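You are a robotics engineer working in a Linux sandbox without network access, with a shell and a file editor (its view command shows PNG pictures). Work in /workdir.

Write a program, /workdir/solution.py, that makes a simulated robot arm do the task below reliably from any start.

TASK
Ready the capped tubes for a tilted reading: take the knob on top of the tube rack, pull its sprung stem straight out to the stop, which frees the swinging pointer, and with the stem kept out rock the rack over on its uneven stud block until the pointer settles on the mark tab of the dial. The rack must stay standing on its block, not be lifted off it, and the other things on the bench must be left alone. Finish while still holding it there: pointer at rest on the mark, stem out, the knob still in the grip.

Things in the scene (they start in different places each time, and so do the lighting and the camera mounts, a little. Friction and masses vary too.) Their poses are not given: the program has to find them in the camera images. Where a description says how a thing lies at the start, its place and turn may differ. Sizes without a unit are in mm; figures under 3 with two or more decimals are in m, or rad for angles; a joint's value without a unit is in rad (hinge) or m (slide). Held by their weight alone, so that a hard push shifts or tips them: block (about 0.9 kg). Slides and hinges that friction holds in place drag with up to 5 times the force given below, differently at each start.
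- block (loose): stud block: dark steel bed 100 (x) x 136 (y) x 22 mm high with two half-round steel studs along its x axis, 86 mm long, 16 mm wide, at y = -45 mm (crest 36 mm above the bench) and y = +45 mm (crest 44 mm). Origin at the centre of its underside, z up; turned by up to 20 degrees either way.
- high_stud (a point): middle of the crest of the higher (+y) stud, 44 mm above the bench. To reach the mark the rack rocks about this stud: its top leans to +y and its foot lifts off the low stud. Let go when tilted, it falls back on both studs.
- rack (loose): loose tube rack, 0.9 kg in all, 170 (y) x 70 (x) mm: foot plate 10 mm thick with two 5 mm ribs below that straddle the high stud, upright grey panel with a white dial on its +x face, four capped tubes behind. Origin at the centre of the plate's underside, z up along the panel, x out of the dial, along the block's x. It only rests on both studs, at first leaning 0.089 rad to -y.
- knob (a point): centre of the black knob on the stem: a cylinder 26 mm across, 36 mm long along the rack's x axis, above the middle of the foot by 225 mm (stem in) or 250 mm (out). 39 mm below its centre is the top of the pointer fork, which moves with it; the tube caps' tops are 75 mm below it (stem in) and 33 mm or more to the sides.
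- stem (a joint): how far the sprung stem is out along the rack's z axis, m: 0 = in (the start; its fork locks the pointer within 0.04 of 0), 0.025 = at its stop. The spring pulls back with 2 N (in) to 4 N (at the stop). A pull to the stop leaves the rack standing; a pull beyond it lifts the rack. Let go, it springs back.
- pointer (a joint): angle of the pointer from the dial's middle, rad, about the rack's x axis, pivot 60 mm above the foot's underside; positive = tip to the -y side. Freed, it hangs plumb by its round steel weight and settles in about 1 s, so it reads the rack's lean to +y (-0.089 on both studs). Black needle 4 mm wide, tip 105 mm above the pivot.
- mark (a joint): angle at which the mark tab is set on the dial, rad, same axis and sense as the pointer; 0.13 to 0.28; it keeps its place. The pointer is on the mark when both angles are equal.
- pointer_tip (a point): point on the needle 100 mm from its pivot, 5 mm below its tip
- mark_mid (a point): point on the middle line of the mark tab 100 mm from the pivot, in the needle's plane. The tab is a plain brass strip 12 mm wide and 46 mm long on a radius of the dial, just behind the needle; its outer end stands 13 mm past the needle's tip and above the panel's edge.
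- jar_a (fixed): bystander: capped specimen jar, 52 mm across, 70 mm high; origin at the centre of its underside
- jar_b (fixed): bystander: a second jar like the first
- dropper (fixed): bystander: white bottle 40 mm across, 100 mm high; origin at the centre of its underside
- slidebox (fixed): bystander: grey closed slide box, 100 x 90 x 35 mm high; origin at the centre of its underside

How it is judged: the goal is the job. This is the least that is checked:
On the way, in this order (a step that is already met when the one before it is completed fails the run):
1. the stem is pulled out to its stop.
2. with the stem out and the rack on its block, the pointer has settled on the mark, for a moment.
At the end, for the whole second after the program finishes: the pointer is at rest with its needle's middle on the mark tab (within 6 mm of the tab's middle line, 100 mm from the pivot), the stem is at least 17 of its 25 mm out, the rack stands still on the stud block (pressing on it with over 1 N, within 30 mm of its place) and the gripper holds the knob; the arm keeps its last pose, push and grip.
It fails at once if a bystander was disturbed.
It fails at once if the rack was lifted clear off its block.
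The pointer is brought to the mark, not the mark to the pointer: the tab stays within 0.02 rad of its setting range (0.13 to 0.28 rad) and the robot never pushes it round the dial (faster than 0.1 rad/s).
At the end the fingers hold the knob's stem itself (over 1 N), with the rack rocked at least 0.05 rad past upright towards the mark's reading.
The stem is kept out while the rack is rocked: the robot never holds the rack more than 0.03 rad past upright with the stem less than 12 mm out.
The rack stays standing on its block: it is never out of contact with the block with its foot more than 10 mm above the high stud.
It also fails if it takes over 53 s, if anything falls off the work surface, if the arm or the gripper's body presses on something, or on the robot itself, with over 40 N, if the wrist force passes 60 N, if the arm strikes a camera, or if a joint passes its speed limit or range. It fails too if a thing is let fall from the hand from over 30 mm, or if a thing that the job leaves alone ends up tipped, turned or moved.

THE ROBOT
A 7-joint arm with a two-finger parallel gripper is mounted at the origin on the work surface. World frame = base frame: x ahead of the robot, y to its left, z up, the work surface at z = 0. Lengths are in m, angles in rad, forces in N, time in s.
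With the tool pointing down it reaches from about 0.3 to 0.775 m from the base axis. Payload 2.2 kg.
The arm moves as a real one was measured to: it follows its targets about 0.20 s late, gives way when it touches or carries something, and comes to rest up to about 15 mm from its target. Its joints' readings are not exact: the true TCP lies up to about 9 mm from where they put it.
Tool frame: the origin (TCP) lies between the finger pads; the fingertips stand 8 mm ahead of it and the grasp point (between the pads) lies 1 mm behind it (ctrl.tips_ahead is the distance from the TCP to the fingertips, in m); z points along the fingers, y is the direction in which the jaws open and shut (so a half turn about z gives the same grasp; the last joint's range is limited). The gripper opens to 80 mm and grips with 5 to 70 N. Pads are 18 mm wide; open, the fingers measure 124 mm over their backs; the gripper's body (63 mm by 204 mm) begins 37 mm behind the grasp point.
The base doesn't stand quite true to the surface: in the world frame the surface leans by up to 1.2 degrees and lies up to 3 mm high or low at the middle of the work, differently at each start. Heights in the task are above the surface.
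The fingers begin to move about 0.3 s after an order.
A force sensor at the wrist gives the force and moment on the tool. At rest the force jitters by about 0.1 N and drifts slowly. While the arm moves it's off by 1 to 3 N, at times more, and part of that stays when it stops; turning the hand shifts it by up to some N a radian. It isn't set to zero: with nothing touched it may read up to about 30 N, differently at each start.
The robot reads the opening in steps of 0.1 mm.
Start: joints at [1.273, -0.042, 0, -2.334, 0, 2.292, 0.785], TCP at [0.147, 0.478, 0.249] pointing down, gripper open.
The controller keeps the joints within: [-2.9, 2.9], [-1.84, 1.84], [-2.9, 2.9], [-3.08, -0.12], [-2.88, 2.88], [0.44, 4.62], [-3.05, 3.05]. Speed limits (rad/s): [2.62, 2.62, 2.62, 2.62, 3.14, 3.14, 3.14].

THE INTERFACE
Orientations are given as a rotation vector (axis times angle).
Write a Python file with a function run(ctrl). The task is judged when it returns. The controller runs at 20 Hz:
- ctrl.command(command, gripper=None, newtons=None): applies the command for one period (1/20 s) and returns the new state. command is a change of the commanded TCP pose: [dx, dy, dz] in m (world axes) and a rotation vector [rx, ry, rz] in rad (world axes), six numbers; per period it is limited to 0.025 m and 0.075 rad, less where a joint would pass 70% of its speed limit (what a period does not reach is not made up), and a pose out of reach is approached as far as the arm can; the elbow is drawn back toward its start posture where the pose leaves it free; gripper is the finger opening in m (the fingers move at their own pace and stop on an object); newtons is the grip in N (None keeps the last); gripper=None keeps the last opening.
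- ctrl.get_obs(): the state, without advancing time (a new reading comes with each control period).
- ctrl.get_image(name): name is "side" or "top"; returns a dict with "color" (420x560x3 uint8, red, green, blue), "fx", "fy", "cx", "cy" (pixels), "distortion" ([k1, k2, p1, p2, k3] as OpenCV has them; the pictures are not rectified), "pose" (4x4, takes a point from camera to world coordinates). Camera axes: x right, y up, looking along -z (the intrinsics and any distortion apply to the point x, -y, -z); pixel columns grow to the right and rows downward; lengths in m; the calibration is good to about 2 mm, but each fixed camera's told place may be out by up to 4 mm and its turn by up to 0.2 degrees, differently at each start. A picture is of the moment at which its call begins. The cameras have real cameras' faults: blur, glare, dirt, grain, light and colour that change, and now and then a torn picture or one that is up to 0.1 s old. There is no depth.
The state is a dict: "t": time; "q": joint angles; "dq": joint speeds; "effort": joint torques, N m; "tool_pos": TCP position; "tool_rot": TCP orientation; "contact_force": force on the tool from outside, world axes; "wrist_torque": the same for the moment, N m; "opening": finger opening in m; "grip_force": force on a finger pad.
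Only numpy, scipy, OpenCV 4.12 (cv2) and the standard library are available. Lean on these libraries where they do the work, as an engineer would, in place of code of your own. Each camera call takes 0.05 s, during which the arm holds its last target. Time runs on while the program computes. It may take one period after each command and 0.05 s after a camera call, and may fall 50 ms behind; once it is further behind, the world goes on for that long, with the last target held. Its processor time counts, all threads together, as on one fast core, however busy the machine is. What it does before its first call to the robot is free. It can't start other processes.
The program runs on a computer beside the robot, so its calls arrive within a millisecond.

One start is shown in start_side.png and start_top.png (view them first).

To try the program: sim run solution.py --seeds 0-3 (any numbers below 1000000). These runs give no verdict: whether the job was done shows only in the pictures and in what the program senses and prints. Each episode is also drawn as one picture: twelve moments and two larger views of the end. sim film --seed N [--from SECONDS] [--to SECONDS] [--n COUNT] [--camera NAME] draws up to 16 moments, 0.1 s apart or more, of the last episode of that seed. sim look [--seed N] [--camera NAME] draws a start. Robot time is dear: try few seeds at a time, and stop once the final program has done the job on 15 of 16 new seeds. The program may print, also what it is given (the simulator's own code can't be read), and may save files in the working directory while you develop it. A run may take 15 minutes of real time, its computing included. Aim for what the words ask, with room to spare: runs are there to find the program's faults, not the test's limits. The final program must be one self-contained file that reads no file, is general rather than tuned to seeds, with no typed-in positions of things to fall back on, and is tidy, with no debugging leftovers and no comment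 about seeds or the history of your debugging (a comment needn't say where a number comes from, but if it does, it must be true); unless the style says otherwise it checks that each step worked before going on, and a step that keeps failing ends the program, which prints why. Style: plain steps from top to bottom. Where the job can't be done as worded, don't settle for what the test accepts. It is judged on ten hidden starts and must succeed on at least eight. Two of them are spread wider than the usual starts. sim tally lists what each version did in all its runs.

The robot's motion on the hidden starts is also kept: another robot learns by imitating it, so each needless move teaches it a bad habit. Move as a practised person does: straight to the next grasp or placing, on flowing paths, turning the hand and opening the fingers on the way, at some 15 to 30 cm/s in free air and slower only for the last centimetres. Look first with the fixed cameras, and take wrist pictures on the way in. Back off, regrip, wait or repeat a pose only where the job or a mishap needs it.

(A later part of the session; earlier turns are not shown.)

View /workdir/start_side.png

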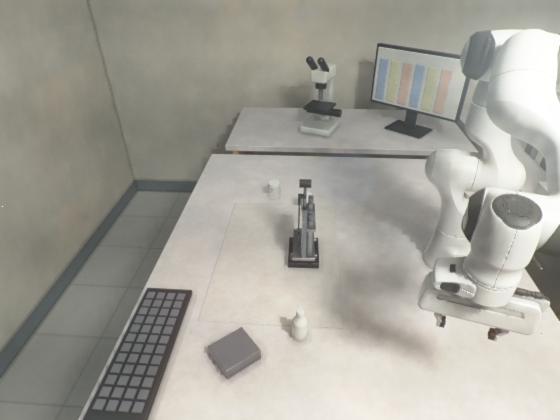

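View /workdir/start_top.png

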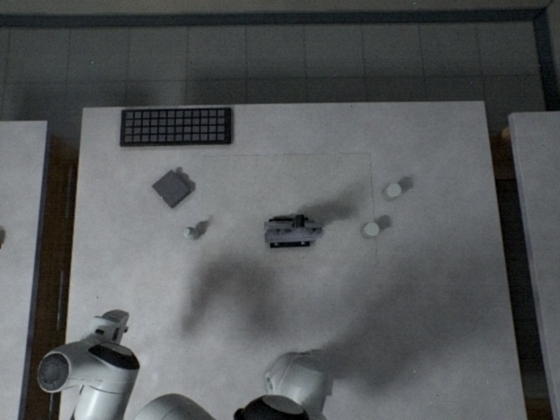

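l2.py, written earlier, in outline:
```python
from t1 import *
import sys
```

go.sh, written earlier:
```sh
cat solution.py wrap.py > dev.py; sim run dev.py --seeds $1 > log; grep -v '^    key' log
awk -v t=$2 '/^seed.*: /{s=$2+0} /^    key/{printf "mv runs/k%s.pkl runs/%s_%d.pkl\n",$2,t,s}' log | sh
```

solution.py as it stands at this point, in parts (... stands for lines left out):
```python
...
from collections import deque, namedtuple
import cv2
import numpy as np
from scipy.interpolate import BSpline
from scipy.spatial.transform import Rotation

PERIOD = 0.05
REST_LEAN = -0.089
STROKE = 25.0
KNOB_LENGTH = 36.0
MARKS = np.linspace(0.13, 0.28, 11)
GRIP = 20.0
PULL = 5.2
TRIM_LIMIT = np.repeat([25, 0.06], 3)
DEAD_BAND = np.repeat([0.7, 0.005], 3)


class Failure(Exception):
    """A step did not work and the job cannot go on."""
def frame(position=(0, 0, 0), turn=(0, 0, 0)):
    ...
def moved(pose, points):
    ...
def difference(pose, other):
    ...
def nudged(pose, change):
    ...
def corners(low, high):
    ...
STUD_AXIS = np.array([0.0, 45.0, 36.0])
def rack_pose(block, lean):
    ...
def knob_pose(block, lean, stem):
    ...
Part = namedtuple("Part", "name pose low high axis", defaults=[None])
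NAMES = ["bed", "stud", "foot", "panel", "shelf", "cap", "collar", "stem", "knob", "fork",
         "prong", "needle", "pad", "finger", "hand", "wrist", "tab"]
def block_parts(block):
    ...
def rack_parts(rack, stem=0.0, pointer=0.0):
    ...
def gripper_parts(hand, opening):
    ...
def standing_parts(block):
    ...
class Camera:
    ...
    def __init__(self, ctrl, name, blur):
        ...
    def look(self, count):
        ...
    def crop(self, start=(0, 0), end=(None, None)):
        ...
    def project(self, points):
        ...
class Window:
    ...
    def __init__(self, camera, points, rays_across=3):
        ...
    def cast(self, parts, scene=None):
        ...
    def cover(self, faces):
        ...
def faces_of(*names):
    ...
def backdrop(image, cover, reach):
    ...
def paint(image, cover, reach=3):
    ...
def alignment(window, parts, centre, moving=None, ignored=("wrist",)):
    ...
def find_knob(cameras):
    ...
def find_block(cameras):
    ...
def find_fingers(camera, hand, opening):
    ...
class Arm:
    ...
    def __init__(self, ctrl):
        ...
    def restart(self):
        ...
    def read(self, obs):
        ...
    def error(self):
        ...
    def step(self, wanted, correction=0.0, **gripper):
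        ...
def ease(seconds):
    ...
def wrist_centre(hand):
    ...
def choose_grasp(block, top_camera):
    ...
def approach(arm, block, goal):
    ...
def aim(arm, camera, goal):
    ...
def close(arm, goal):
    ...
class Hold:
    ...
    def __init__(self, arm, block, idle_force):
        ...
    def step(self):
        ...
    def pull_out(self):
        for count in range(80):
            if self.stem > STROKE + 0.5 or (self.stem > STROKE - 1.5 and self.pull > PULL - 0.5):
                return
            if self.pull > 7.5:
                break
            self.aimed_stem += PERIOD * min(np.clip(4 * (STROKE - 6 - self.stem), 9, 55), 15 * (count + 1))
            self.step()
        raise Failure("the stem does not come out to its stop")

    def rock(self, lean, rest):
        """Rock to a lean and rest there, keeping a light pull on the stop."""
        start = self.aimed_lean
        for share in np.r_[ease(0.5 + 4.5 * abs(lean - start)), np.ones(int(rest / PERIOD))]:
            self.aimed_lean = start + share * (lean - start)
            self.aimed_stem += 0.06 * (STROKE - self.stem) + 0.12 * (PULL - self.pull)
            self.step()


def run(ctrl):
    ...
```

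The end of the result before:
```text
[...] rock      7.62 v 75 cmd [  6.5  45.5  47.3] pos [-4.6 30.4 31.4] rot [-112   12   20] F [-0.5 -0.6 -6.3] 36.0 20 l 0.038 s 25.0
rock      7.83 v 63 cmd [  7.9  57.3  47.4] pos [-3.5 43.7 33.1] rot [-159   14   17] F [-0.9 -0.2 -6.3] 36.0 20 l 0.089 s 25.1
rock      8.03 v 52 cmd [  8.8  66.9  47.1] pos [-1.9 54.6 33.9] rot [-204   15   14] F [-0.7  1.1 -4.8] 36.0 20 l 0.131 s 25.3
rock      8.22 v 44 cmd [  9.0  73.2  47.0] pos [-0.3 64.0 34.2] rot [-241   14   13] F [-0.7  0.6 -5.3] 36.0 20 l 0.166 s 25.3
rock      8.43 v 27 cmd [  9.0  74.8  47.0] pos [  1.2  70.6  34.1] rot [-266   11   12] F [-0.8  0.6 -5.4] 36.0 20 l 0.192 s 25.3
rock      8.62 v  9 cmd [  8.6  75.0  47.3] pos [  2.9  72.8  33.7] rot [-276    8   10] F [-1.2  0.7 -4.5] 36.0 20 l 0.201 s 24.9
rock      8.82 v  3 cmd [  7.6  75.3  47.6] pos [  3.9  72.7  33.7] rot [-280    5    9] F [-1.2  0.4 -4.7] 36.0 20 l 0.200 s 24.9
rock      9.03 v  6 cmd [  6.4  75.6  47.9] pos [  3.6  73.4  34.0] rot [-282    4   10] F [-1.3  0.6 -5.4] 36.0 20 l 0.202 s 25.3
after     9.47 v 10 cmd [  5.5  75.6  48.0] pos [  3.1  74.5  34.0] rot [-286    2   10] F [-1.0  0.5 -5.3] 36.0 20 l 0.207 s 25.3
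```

```bash
cd /workdir; python3 - <<'E'
s=open('solution.py').read()
s=s.replace("PULL = 5.2","PULL = 4.7")
s=s.replace("self.pull > PULL - 0.5):\n","self.pull > PULL):\n                self.aimed_stem -= 3\n")
s=s.replace("self.aimed_stem += 0.06 * (STROKE - self.stem) + 0.12 * (PULL - self.pull)","astray = self.stem - np.clip(self.stem, STROKE - 2.5, STROKE + 1.5)\n            self.aimed_stem += 0.2 * (PULL - self.pull) - 0.2 * astray")
open('solution.py','w').write(s)
E
sh go.sh 0,6,9,10,13,14,16,17 b
cat > l5.py <<'E'
from l2 import *
rows=[]
for f in sys.argv[1:]:
    ev,pics,B=loadrun(f); r=[]
    for p,l in [(pics[1],REST_LEAN),(pics[-1],.205),(pics[0],REST_LEAN),(pics[-3],REST_LEAN),(pics[-2],.205)]:
        u,v=p.project(moved(rack_pose(B,l),(5,-20,155))).astype(int); cr=p.color[v-19:v+19,u-19:u+19]
        cr=(cr/np.median(p.color[v-40:v+40,u-40:u+40].reshape(-1,3),0))**.8*190; g=cr.mean(2,keepdims=True); cr=g+2*(cr-g)
        r.append(cv2.resize(cr.clip(0,255).astype('u1'),None,fx=8,fy=8,interpolation=cv2.INTER_CUBIC))
    t=np.hstack(r); cv2.putText(t,f,(5,20),0,.7,(255,0,0),2); rows.append(t)
cv2.imwrite('a.png',np.vstack(rows[:6])[...,::-1]); cv2.imwrite('b.png',np.vstack(rows[6:12])[...,::-1])
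E
python3 l5.py b_{0,1,2,3,5,6,9,10,13,14,16,17}
```

View /workdir/a.png

View /workdir/b.png

```text
seed 0: ran (11.32 s, 0.28 s of it while the program computed)
  peaks (forces smoothed over 0.04 s; joint_speed as a share of its limit): {'wrist_N': 6.54, 'joint_speed': 0.31}
  printed:
    finger offset [-3.6  4.4 -6.6] 0.8
    -0.09377102899503503 25.57072439667502 5.137878349558351
    0.202337206471002 23.496311278904443 4.960954292126839
seed 6: ran (10.52 s, 0.23 s of it while the program computed)
  peaks (forces smoothed over 0.04 s; joint_speed as a share of its limit): {'wrist_N': 6.53, 'joint_speed': 0.18}
  printed:
    finger offset [-6.9  0.7 -1.6] 0.57
    -0.09247617720374268 24.19100248740324 4.717558409266227
    0.20288720726220966 23.196413342712844 4.706901133951409
seed 9: ran (10.56 s, 0.26 s of it while the program computed)
  peaks (forces smoothed over 0.04 s; joint_speed as a share of its limit): {'wrist_N': 5.82, 'joint_speed': 0.21}
  printed:
    finger offset [-0.3  2.1 -3. ] 0.7
    -0.09038017042227209 23.7078545143915 4.800628075684476
    0.20209336479384643 23.104162797672075 4.677721981635419
seed 10: ran (11.33 s, 0.23 s of it while the program computed)
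  peaks (forces smoothed over 0.04 s; joint_speed as a share of its limit): {'wrist_N': 7.19, 'joint_speed': 0.22}
  printed:
    finger offset [-5.3  2.4 -3.8] 0.77
    -0.09111456264560439 25.504218457521404 4.821617741952801
    0.20160161043518393 24.18243353265541 4.657170924750338
seed 13: ran (10.43 s, 0.23 s of it while the program computed)
  peaks (forces smoothed over 0.04 s; joint_speed as a share of its limit): {'wrist_N': 6.57, 'joint_speed': 0.24}
  printed:
    finger offset [-1.5  1.  -1.6] 0.72
    -0.09552221397245636 24.37161787508495 4.768973202698585
    0.20399718462335695 23.26447449100317 4.676817235524487
seed 14: ran (11.56 s, 0.21 s of it while the program computed)
  peaks (forces smoothed over 0.04 s; joint_speed as a share of its limit): {'wrist_N': 5.91, 'joint_speed': 0.2}
  printed:
    The fingers cannot be made out; going by the joint readings.
    -0.09399665070524857 25.592268993629602 4.618471869588934
    0.19953697481991461 22.684186172413035 5.158293457370248
seed 16: ran (10.4 s, 0.2 s of it while the program computed)
  peaks (forces smoothed over 0.04 s; joint_speed as a share of its limit): {'wrist_N': 6.21, 'joint_speed': 0.18}
  printed:
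    The fingers cannot be made out; going by the joint readings.
    -0.09119947069603904 23.829800185653937 4.844590099007701
    0.2024631558719735 24.388720712806162 4.288805583407213
seed 17: ran (10.89 s, 0.19 s of it while the program computed)
  peaks (forces smoothed over 0.04 s; joint_speed as a share of its limit): {'wrist_N': 6.76, 'joint_speed': 0.17}
  printed:
    finger offset [-6.9 -2.1  1.8] 0.62
    -0.09616369801367991 25.615311905529495 4.771258357563544
    0.20562343944988917 22.73170105890523 4.690545205584799
seed 0 drawn, picture: /workdir/pics/film_37_0.png
seed 6 drawn, picture: /workdir/pics/film_37_6.png
seed 9 drawn, picture: /workdir/pics/film_37_9.png
seed 10 drawn, picture: /workdir/pics/film_37_10.png
seed 13 drawn, picture: /workdir/pics/film_37_13.png
seed 14 drawn, picture: /workdir/pics/film_37_14.png
seed 16 drawn, picture: /workdir/pics/film_37_16.png
seed 17 drawn, picture: /workdir/pics/film_37_17.png
8 run
```

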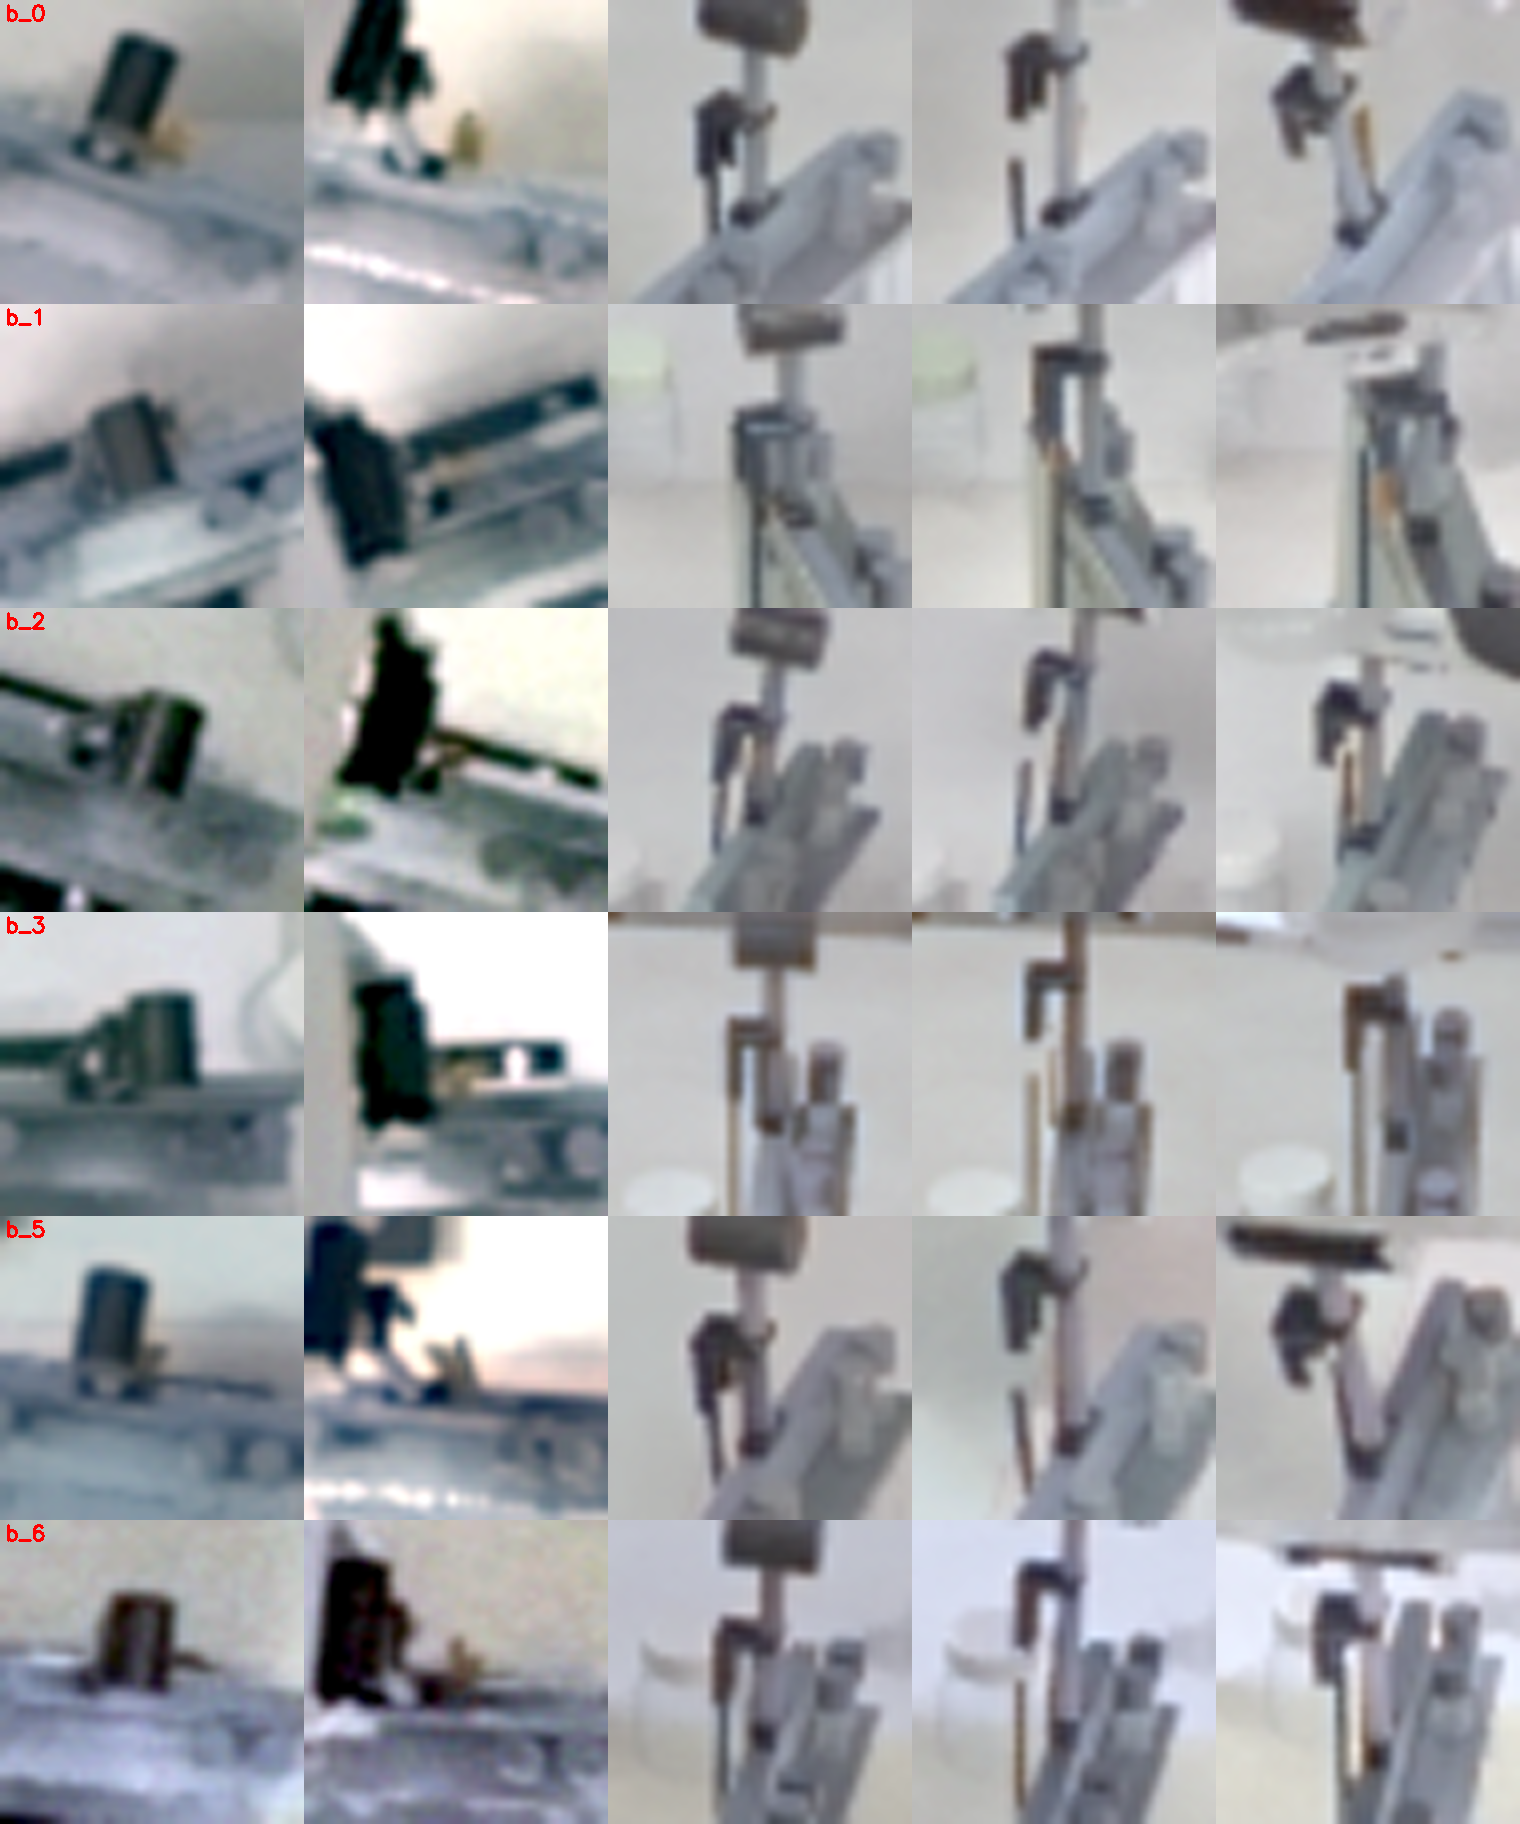

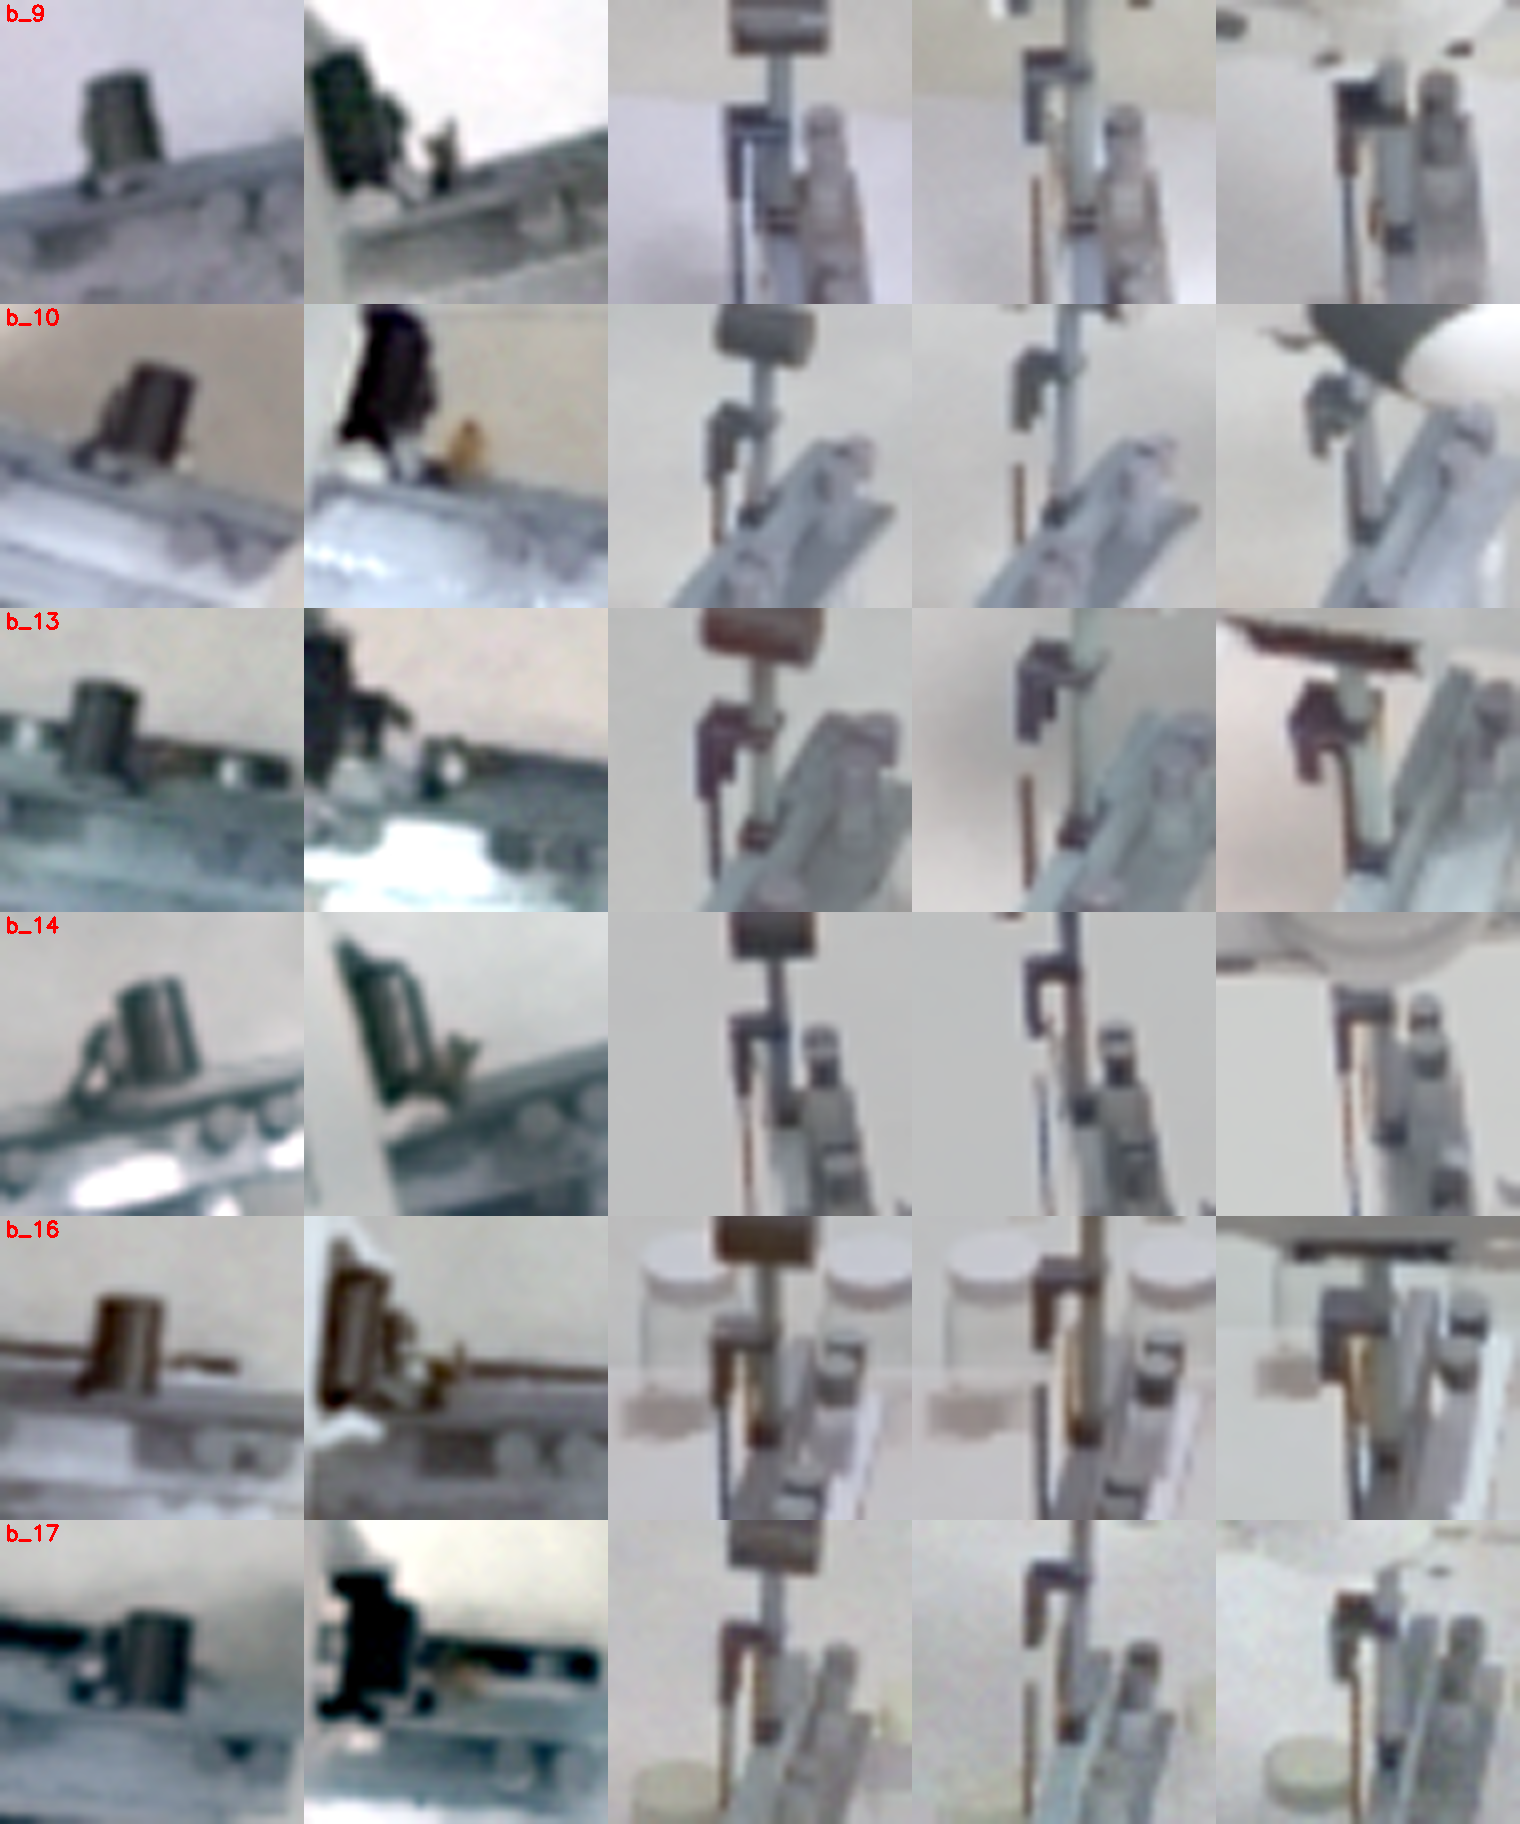

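```bash
cd /workdir; cat > mk.py <<'E'
from l2 import *
import solution as S
np.set_printoptions(precision=3,suppress=True,linewidth=220,floatmode='fixed',sign=' ')
def state(ev,B,p):
    C=[e for e in ev if e[0]=='cmd']; G=[e for e in C if e[1]=='close'][-1][3]['tool_pos']*1e3; K=knob_pose(B,REST_LEAN,0)[:3,3]
    y,z=(moved(np.linalg.inv(B),p.hand[:3,3]-G+K)-STUD_AXIS)[1:]; out=np.sqrt(y*y+z*z-45.2**2); return np.arctan2(y,z)+np.arctan2(45.2,out),out-233,frame(K-G)@p.hand
def arm_parts(hand):
    c,_=wrist_centre(hand)
    return [Part('wrist',hand,(-33,-104,-106),(33,104,-36)),Part('wrist',hand,(-55,-55,-300),(55,55,-100),2),Part('wrist',frame(c)@frame(turn=Rotation.from_matrix(hand[:3,:3]).as_rotvec()),(-70,-70,-70),(70,70,70),2)]
RACK=['foot','panel','shelf','cap','collar','stem','knob','fork','prong','tab']
def tab(R,m,x=(8,10)): return Part('tab',R@frame((0,0,60),(m,0,0)),(x[0],-6,72),(x[1],6,118))
def fitrack(p,B,lean,stem,hand,full=False):
    R0=rack_pose(B,lean); extra=block_parts(B)+(arm_parts(hand)+gripper_parts(hand,36)[2:] if hand is not None else [])
    w=Window(p,moved(R0,np.vstack([corners((-45,-90,0),(45,90,150)),corners((-20,-15,210),(20,15,265))])))
    st=np.zeros(6); c=moved(B,STUD_AXIS); Rb=B[:3,:3]; Q=np.kron(np.eye(2),Rb)
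    pri=Q@np.diag(np.array([3,2,1,.02,.015,.02])**-2.)@Q.T; base=frame(c); rel=np.linalg.inv(base)@R0
    for i in range(6):
        R=nudged(base,st)@rel; l=lean-(st[3:]@Rb)[0]
        H,b=alignment(w,extra+rack_parts(R,stem,l if stem>5 else 0)+[tab(R,.2)],c,RACK); st+=np.linalg.solve(H+pri,b-pri@st)
    return nudged(base,st)@rel,st@Q,extra,w
if __name__=='__main__':
  rows=[]
  for f in sys.argv[1:]:
    ev,pics,B=loadrun(f); r=[]
    for p in (pics[-1],pics[-2]):
        l,s,hand=state(ev,B,p); R,st,extra,w=fitrack(p,B,l,s,hand); print(f,p.name,'%.3f %.1f'%(l,s),st,'knob',(moved(R,(0,0,225+s))-moved(rack_pose(B,l),(0,0,225+s)))@B[:3,:3])
        if p.name=='top':
            C=w.cover(w.cast(extra+rack_parts(R,s,l-st[3])+[tab(R,.2)])[0]); t=np.hstack([w.color,paint(w.color,C)])
            rows.append(cv2.resize((t/np.percentile(t,90)*230).clip(0,255).astype('u1'),(960,320),interpolation=cv2.INTER_CUBIC))
  cv2.imwrite('a.png',np.vstack([np.hstack(rows[i:i+2]) for i in range(0,len(rows),2)])[...,::-1])
E
python3 mk.py b_{0,1,2,3,5,6,9,10,13,14,16,17}
```

View /workdir/a.png

```text
b_0 top 0.204 23.6 [ 3.582  0.784  0.115 -0.006 -0.005  0.001] knob [ 2.181  2.332  0.061]
b_0 side 0.203 23.6 [-0.233  3.867 -0.976  0.019  0.004  0.010] knob [ 0.661 -1.154 -0.881]
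b_1 top 0.203 23.1 [-5.037  0.663 -0.115 -0.010  0.004 -0.008] knob [-3.873  3.344 -0.208]
b_1 side 0.202 23.1 [-6.375  2.324 -0.688  0.006 -0.003 -0.017] knob [-7.023  0.682 -0.649]
b_2 top 0.206 24.6 [-2.177  1.008 -0.049  0.001 -0.007  0.003] knob [-4.051  0.714 -0.046]
b_2 side 0.206 24.5 [-2.438  2.128 -0.656  0.002  0.004 -0.003] knob [-1.454  1.625 -0.642]
b_3 top 0.204 24.0 [-0.215  0.625 -0.053 -0.008  0.006 -0.006] knob [ 1.407  2.607 -0.124]
b_3 side 0.203 24.0 [-5.416  0.893 -0.470 -0.005 -0.000 -0.016] knob [-5.396  2.265 -0.514]
b_5 top 0.207 25.3 [ 1.442  1.167  0.049 -0.011 -0.003 -0.009] knob [ 0.621  3.975 -0.061]
b_5 side 0.206 25.3 [-1.694  4.123 -0.559  0.009  0.014  0.001] knob [ 1.853  1.642 -0.513]
b_6 top 0.203 23.2 [ 1.095  0.446  0.002 -0.011 -0.005 -0.009] knob [-0.254  3.325 -0.101]
b_6 side 0.203 23.2 [ 0.640  2.536 -0.763  0.006 -0.010  0.009] knob [-1.946  0.971 -0.736]
b_9 top 0.203 23.1 [-1.459 -0.034 -0.008 -0.017  0.007 -0.002] knob [ 0.465  4.272 -0.174]
b_9 side 0.203 23.1 [-4.066  0.082 -0.103 -0.004  0.018  0.008] knob [ 0.582  1.113 -0.175]
b_10 top 0.203 24.2 [-0.387 -0.167  0.022 -0.006 -0.003 -0.002] knob [-1.255  1.384 -0.029]
b_10 side 0.202 24.2 [-2.998  3.071 -0.997  0.002  0.008  0.003] knob [-1.006  2.544 -0.991]
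b_13 top 0.204 23.5 [-1.538  1.669  0.003 -0.001 -0.012 -0.017] knob [-4.462  1.955 -0.022]
b_13 side 0.204 23.4 [-2.543  1.092 -0.333 -0.004  0.005  0.010] knob [-1.231  2.141 -0.370]
b_14 top 0.201 22.7 [ 0.172  1.276 -0.082 -0.006 -0.009  0.006] knob [-2.315  2.943 -0.143]
b_14 side 0.201 22.7 [ 2.345  2.051 -0.758 -0.008 -0.012  0.014] knob [-0.786  4.192 -0.841]
b_16 top 0.203 24.7 [ 0.463  0.528  0.004 -0.003 -0.001  0.005] knob [ 0.270  1.240 -0.018]
b_16 side 0.203 24.5 [-1.146  1.528 -0.488 -0.001 -0.009  0.019] knob [-3.677  1.702 -0.505]
b_17 top 0.206 22.8 [-4.432  0.653 -0.101  0.001  0.007 -0.008] knob [-2.520  0.413 -0.101]
b_17 side 0.206 22.8 [-7.818  2.326 -0.870  0.013  0.027 -0.014] knob [-0.775 -1.156 -0.882]
```

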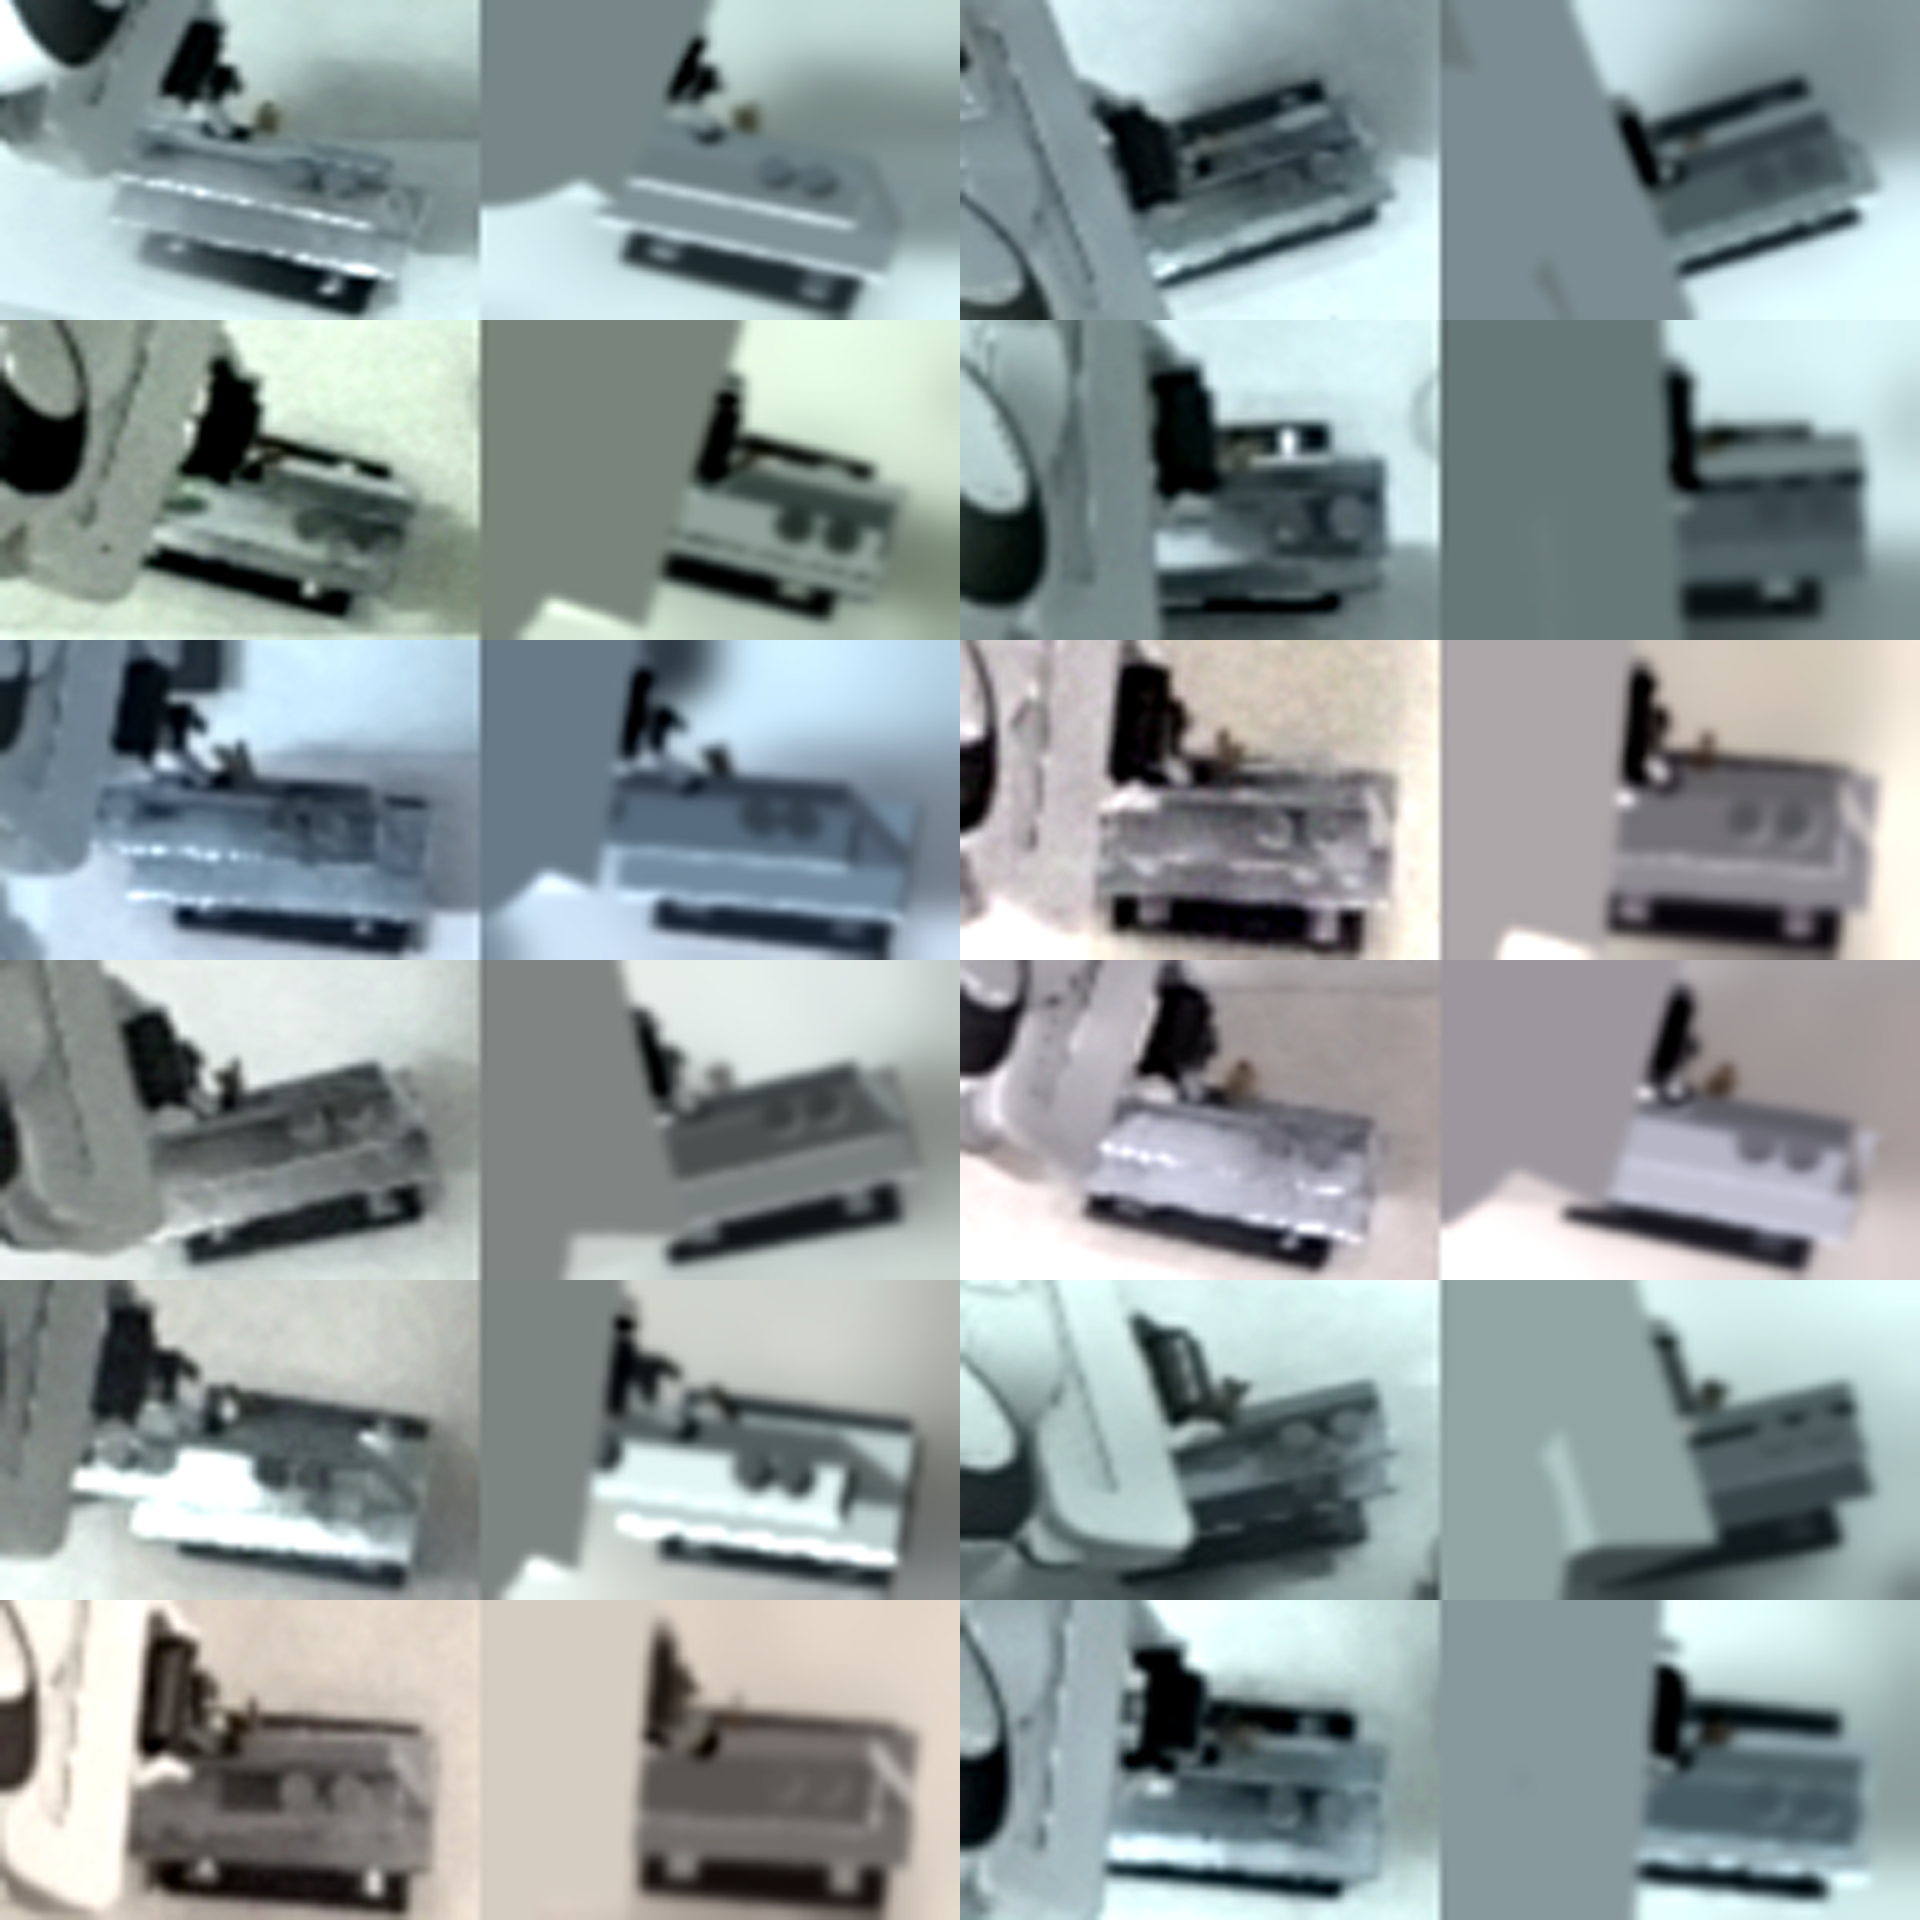

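```bash
cd /workdir; cat > mk2.py <<'E'
from mk import *
MS=np.arange(.10,.311,.015)
def curves(w,parts,R,x=(8,10),cb=1.3,prior=True,dbg=False):
    scene=w.cast(parts); T=faces_of('tab')
    cov=[w.cover(w.cast([tab(R,m,x)],scene)[0]) for m in MS]
    anyt=np.max([c[...,T].sum(2) for c in cov],0); bare=np.min(cov,0)
    white=np.median(w.color[bare[...,0]>.95],0); im=w.color/white
    M=np.array([[1/3,1/3,1/3],[.6,.4,-1]]).T; im=np.float32(im@M)
    bench=backdrop(im,bare,2.5)
    free=cov[0][...,faces_of('wrist')].sum(2)<.05
    near=cv2.GaussianBlur(np.float32(anyt>.08),(0,0),1.5); near=np.minimum(near*3,1)
    wt=((near+.02)*free); sel=wt>0; wt=wt[sel]; out=[];cols=[]
    for ch,(mu,sd,tmu,tsd,floor) in enumerate([(.4,.4,.45,.25,.03),(0,.03,.2,.08,.008)]):
        cost=[];cl=[];res=[]
        for c in cov:
            if ch: c=cv2.GaussianBlur(c,(0,0),cb)
            c=c[sel].astype(float); A=np.c_[np.delete(c,[0]+T,1),c[:,T].sum(1)]; y=im[sel][:,ch]-c[:,0]*bench[sel][:,ch]
            m0=np.full(A.shape[1],float(mu)); s0=np.full(A.shape[1],sd); m0[-1]=tmu; s0[-1]=tsd if prior else 5
            sg=(.05,.012)[ch]; W=wt/sg**2/4
            for it in range(2):
                H=(A.T*W)@A+np.diag(s0**-2.); k=m0+np.linalg.solve(H,(A.T*W)@(y-A@m0)); r=y-A@k; W=wt/(sg**2+r*r/4)/4
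            cost.append(np.sum(wt*4*np.log1p(r*r/sg**2/4))/4+np.sum(((k-m0)/s0)**2)); cl.append(k[-1]); res.append(np.sqrt(np.average(r*r,weights=wt*(wt>.5)+1e-9)))
        cost=np.array(cost); out.append(cost-cost.min()); cols.append((cl[cost.argmin()],min(res),cost.min()))
    return np.array(out),cols
def est(c):
    f=np.linspace(MS[0],MS[-1],200); p=np.exp(-np.interp(f,MS,c-c.min())/2); p/=p.sum(); m=p@f; return '%.3f±%.3f'%(m,np.sqrt(p@(f-m)**2))
def prep(f):
    ev,pics,B=loadrun(f); o=[]
    for p in (pics[1],pics[-1]):
        l,s,hand=state(ev,B,p) if p is pics[-1] else (REST_LEAN,0,None)
        R,st,extra,w=fitrack(p,B,l,s,hand); o.append((w,extra+rack_parts(R,s,l-st[3] if s else 0),R))
    return o
if __name__=='__main__':
  P=[prep(f) for f in sys.argv[1:]]
  for x in [(7,9),(8,10),(9.5,11.5),(11,13),(12.5,14.5),(9,13)]:
    print(x,np.sum([[ [k[2] for k in curves(*a,x=x)[1]] for a in o] for o in P],0).ravel())
  for cb in (.01,.5,1,1.5): print(cb,np.sum([[ [k[2] for k in curves(*a,x=(9.5,11.5),cb=cb)[1]] for a in o] for o in P],0).ravel())
  for f,o in zip(sys.argv[1:],P):
    t='%-5s'%f
    for a in o:
        c,cols=curves(*a,x=(9.5,11.5),cb=.7); t+=' | Y %s C %s all %s col %.2f %.2f res %.3f %.3f'%(est(c[0]),est(c[1]),est(c.sum(0)),cols[0][0],cols[1][0],cols[0][1],cols[1][1])
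    print(t)
E
python3 mk2.py b_{0,1,2,3,5,6,9,10,13,14,16,17}
```

```text
(7, 9) [ 626.972  498.633  983.332  693.908]
(8, 10) [ 630.183  486.646  978.488  697.559]
(9.5, 11.5) [ 643.650  474.411  982.140  691.796]
(11, 13) [  667.696   471.840  1010.731   682.589]
(12.5, 14.5) [  666.527   476.878  1028.542   687.633]
(9, 13) [  699.289   489.607  1039.579   715.565]
0.01 [ 643.650  496.728  982.140  737.368]
0.5 [ 643.650  491.763  982.140  727.899]
1 [ 643.650  479.457  982.140  702.597]
1.5 [ 643.650  472.991  982.140  688.866]
b_0   | Y 0.221±0.022 C 0.195±0.016 all 0.205±0.013 col 0.45 0.10 res 0.061 0.011 | Y 0.207±0.006 C 0.216±0.013 all 0.208±0.005 col 0.30 0.09 res 0.056 0.009
b_1   | Y 0.214±0.060 C 0.205±0.036 all 0.209±0.036 col 0.53 0.21 res 0.041 0.007 | Y 0.192±0.057 C 0.206±0.021 all 0.205±0.021 col 0.50 0.06 res 0.054 0.009
b_2   | Y 0.186±0.058 C 0.152±0.033 all 0.151±0.031 col 0.45 0.20 res 0.060 0.014 | Y 0.209±0.066 C 0.147±0.013 all 0.149±0.008 col 0.22 0.06 res 0.085 0.011
b_3   | Y 0.175±0.048 C 0.175±0.042 all 0.169±0.037 col 0.52 0.20 res 0.092 0.008 | Y 0.150±0.040 C 0.225±0.035 all 0.194±0.039 col 0.14 0.02 res 0.129 0.015
b_5   | Y 0.171±0.016 C 0.169±0.044 all 0.171±0.016 col 0.38 0.07 res 0.088 0.013 | Y 0.163±0.009 C 0.294±0.024 all 0.164±0.009 col 0.26 0.04 res 0.087 0.018
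b_6   | Y 0.197±0.041 C 0.171±0.054 all 0.179±0.042 col 0.27 0.19 res 0.076 0.012 | Y 0.234±0.017 C 0.235±0.009 all 0.233±0.006 col 0.30 0.10 res 0.101 0.018
b_9   | Y 0.157±0.058 C 0.140±0.039 all 0.124±0.022 col 0.45 0.20 res 0.055 0.004 | Y 0.144±0.004 C 0.183±0.059 all 0.144±0.004 col 0.16 0.02 res 0.078 0.005
b_10  | Y 0.195±0.060 C 0.148±0.039 all 0.147±0.035 col 0.41 0.20 res 0.053 0.004 | Y 0.198±0.015 C 0.201±0.008 all 0.199±0.006 col 0.40 0.14 res 0.082 0.014
b_13  | Y 0.201±0.045 C 0.272±0.019 all 0.264±0.022 col 0.23 0.04 res 0.076 0.007 | Y 0.283±0.014 C 0.250±0.050 all 0.282±0.011 col 0.13 0.01 res 0.084 0.010
b_14  | Y 0.180±0.048 C 0.182±0.048 all 0.175±0.043 col 0.45 0.20 res 0.041 0.006 | Y 0.209±0.008 C 0.187±0.066 all 0.208±0.008 col 0.22 0.07 res 0.051 0.006
b_16  | Y 0.161±0.035 C 0.144±0.036 all 0.142±0.026 col 0.49 0.18 res 0.117 0.013 | Y 0.196±0.022 C 0.146±0.022 all 0.175±0.017 col 0.40 0.08 res 0.085 0.016
b_17  | Y 0.243±0.058 C 0.167±0.044 all 0.186±0.055 col 0.33 0.20 res 0.061 0.007 | Y 0.185±0.044 C 0.240±0.017 all 0.240±0.015 col 0.14 0.07 res 0.064 0.013
```

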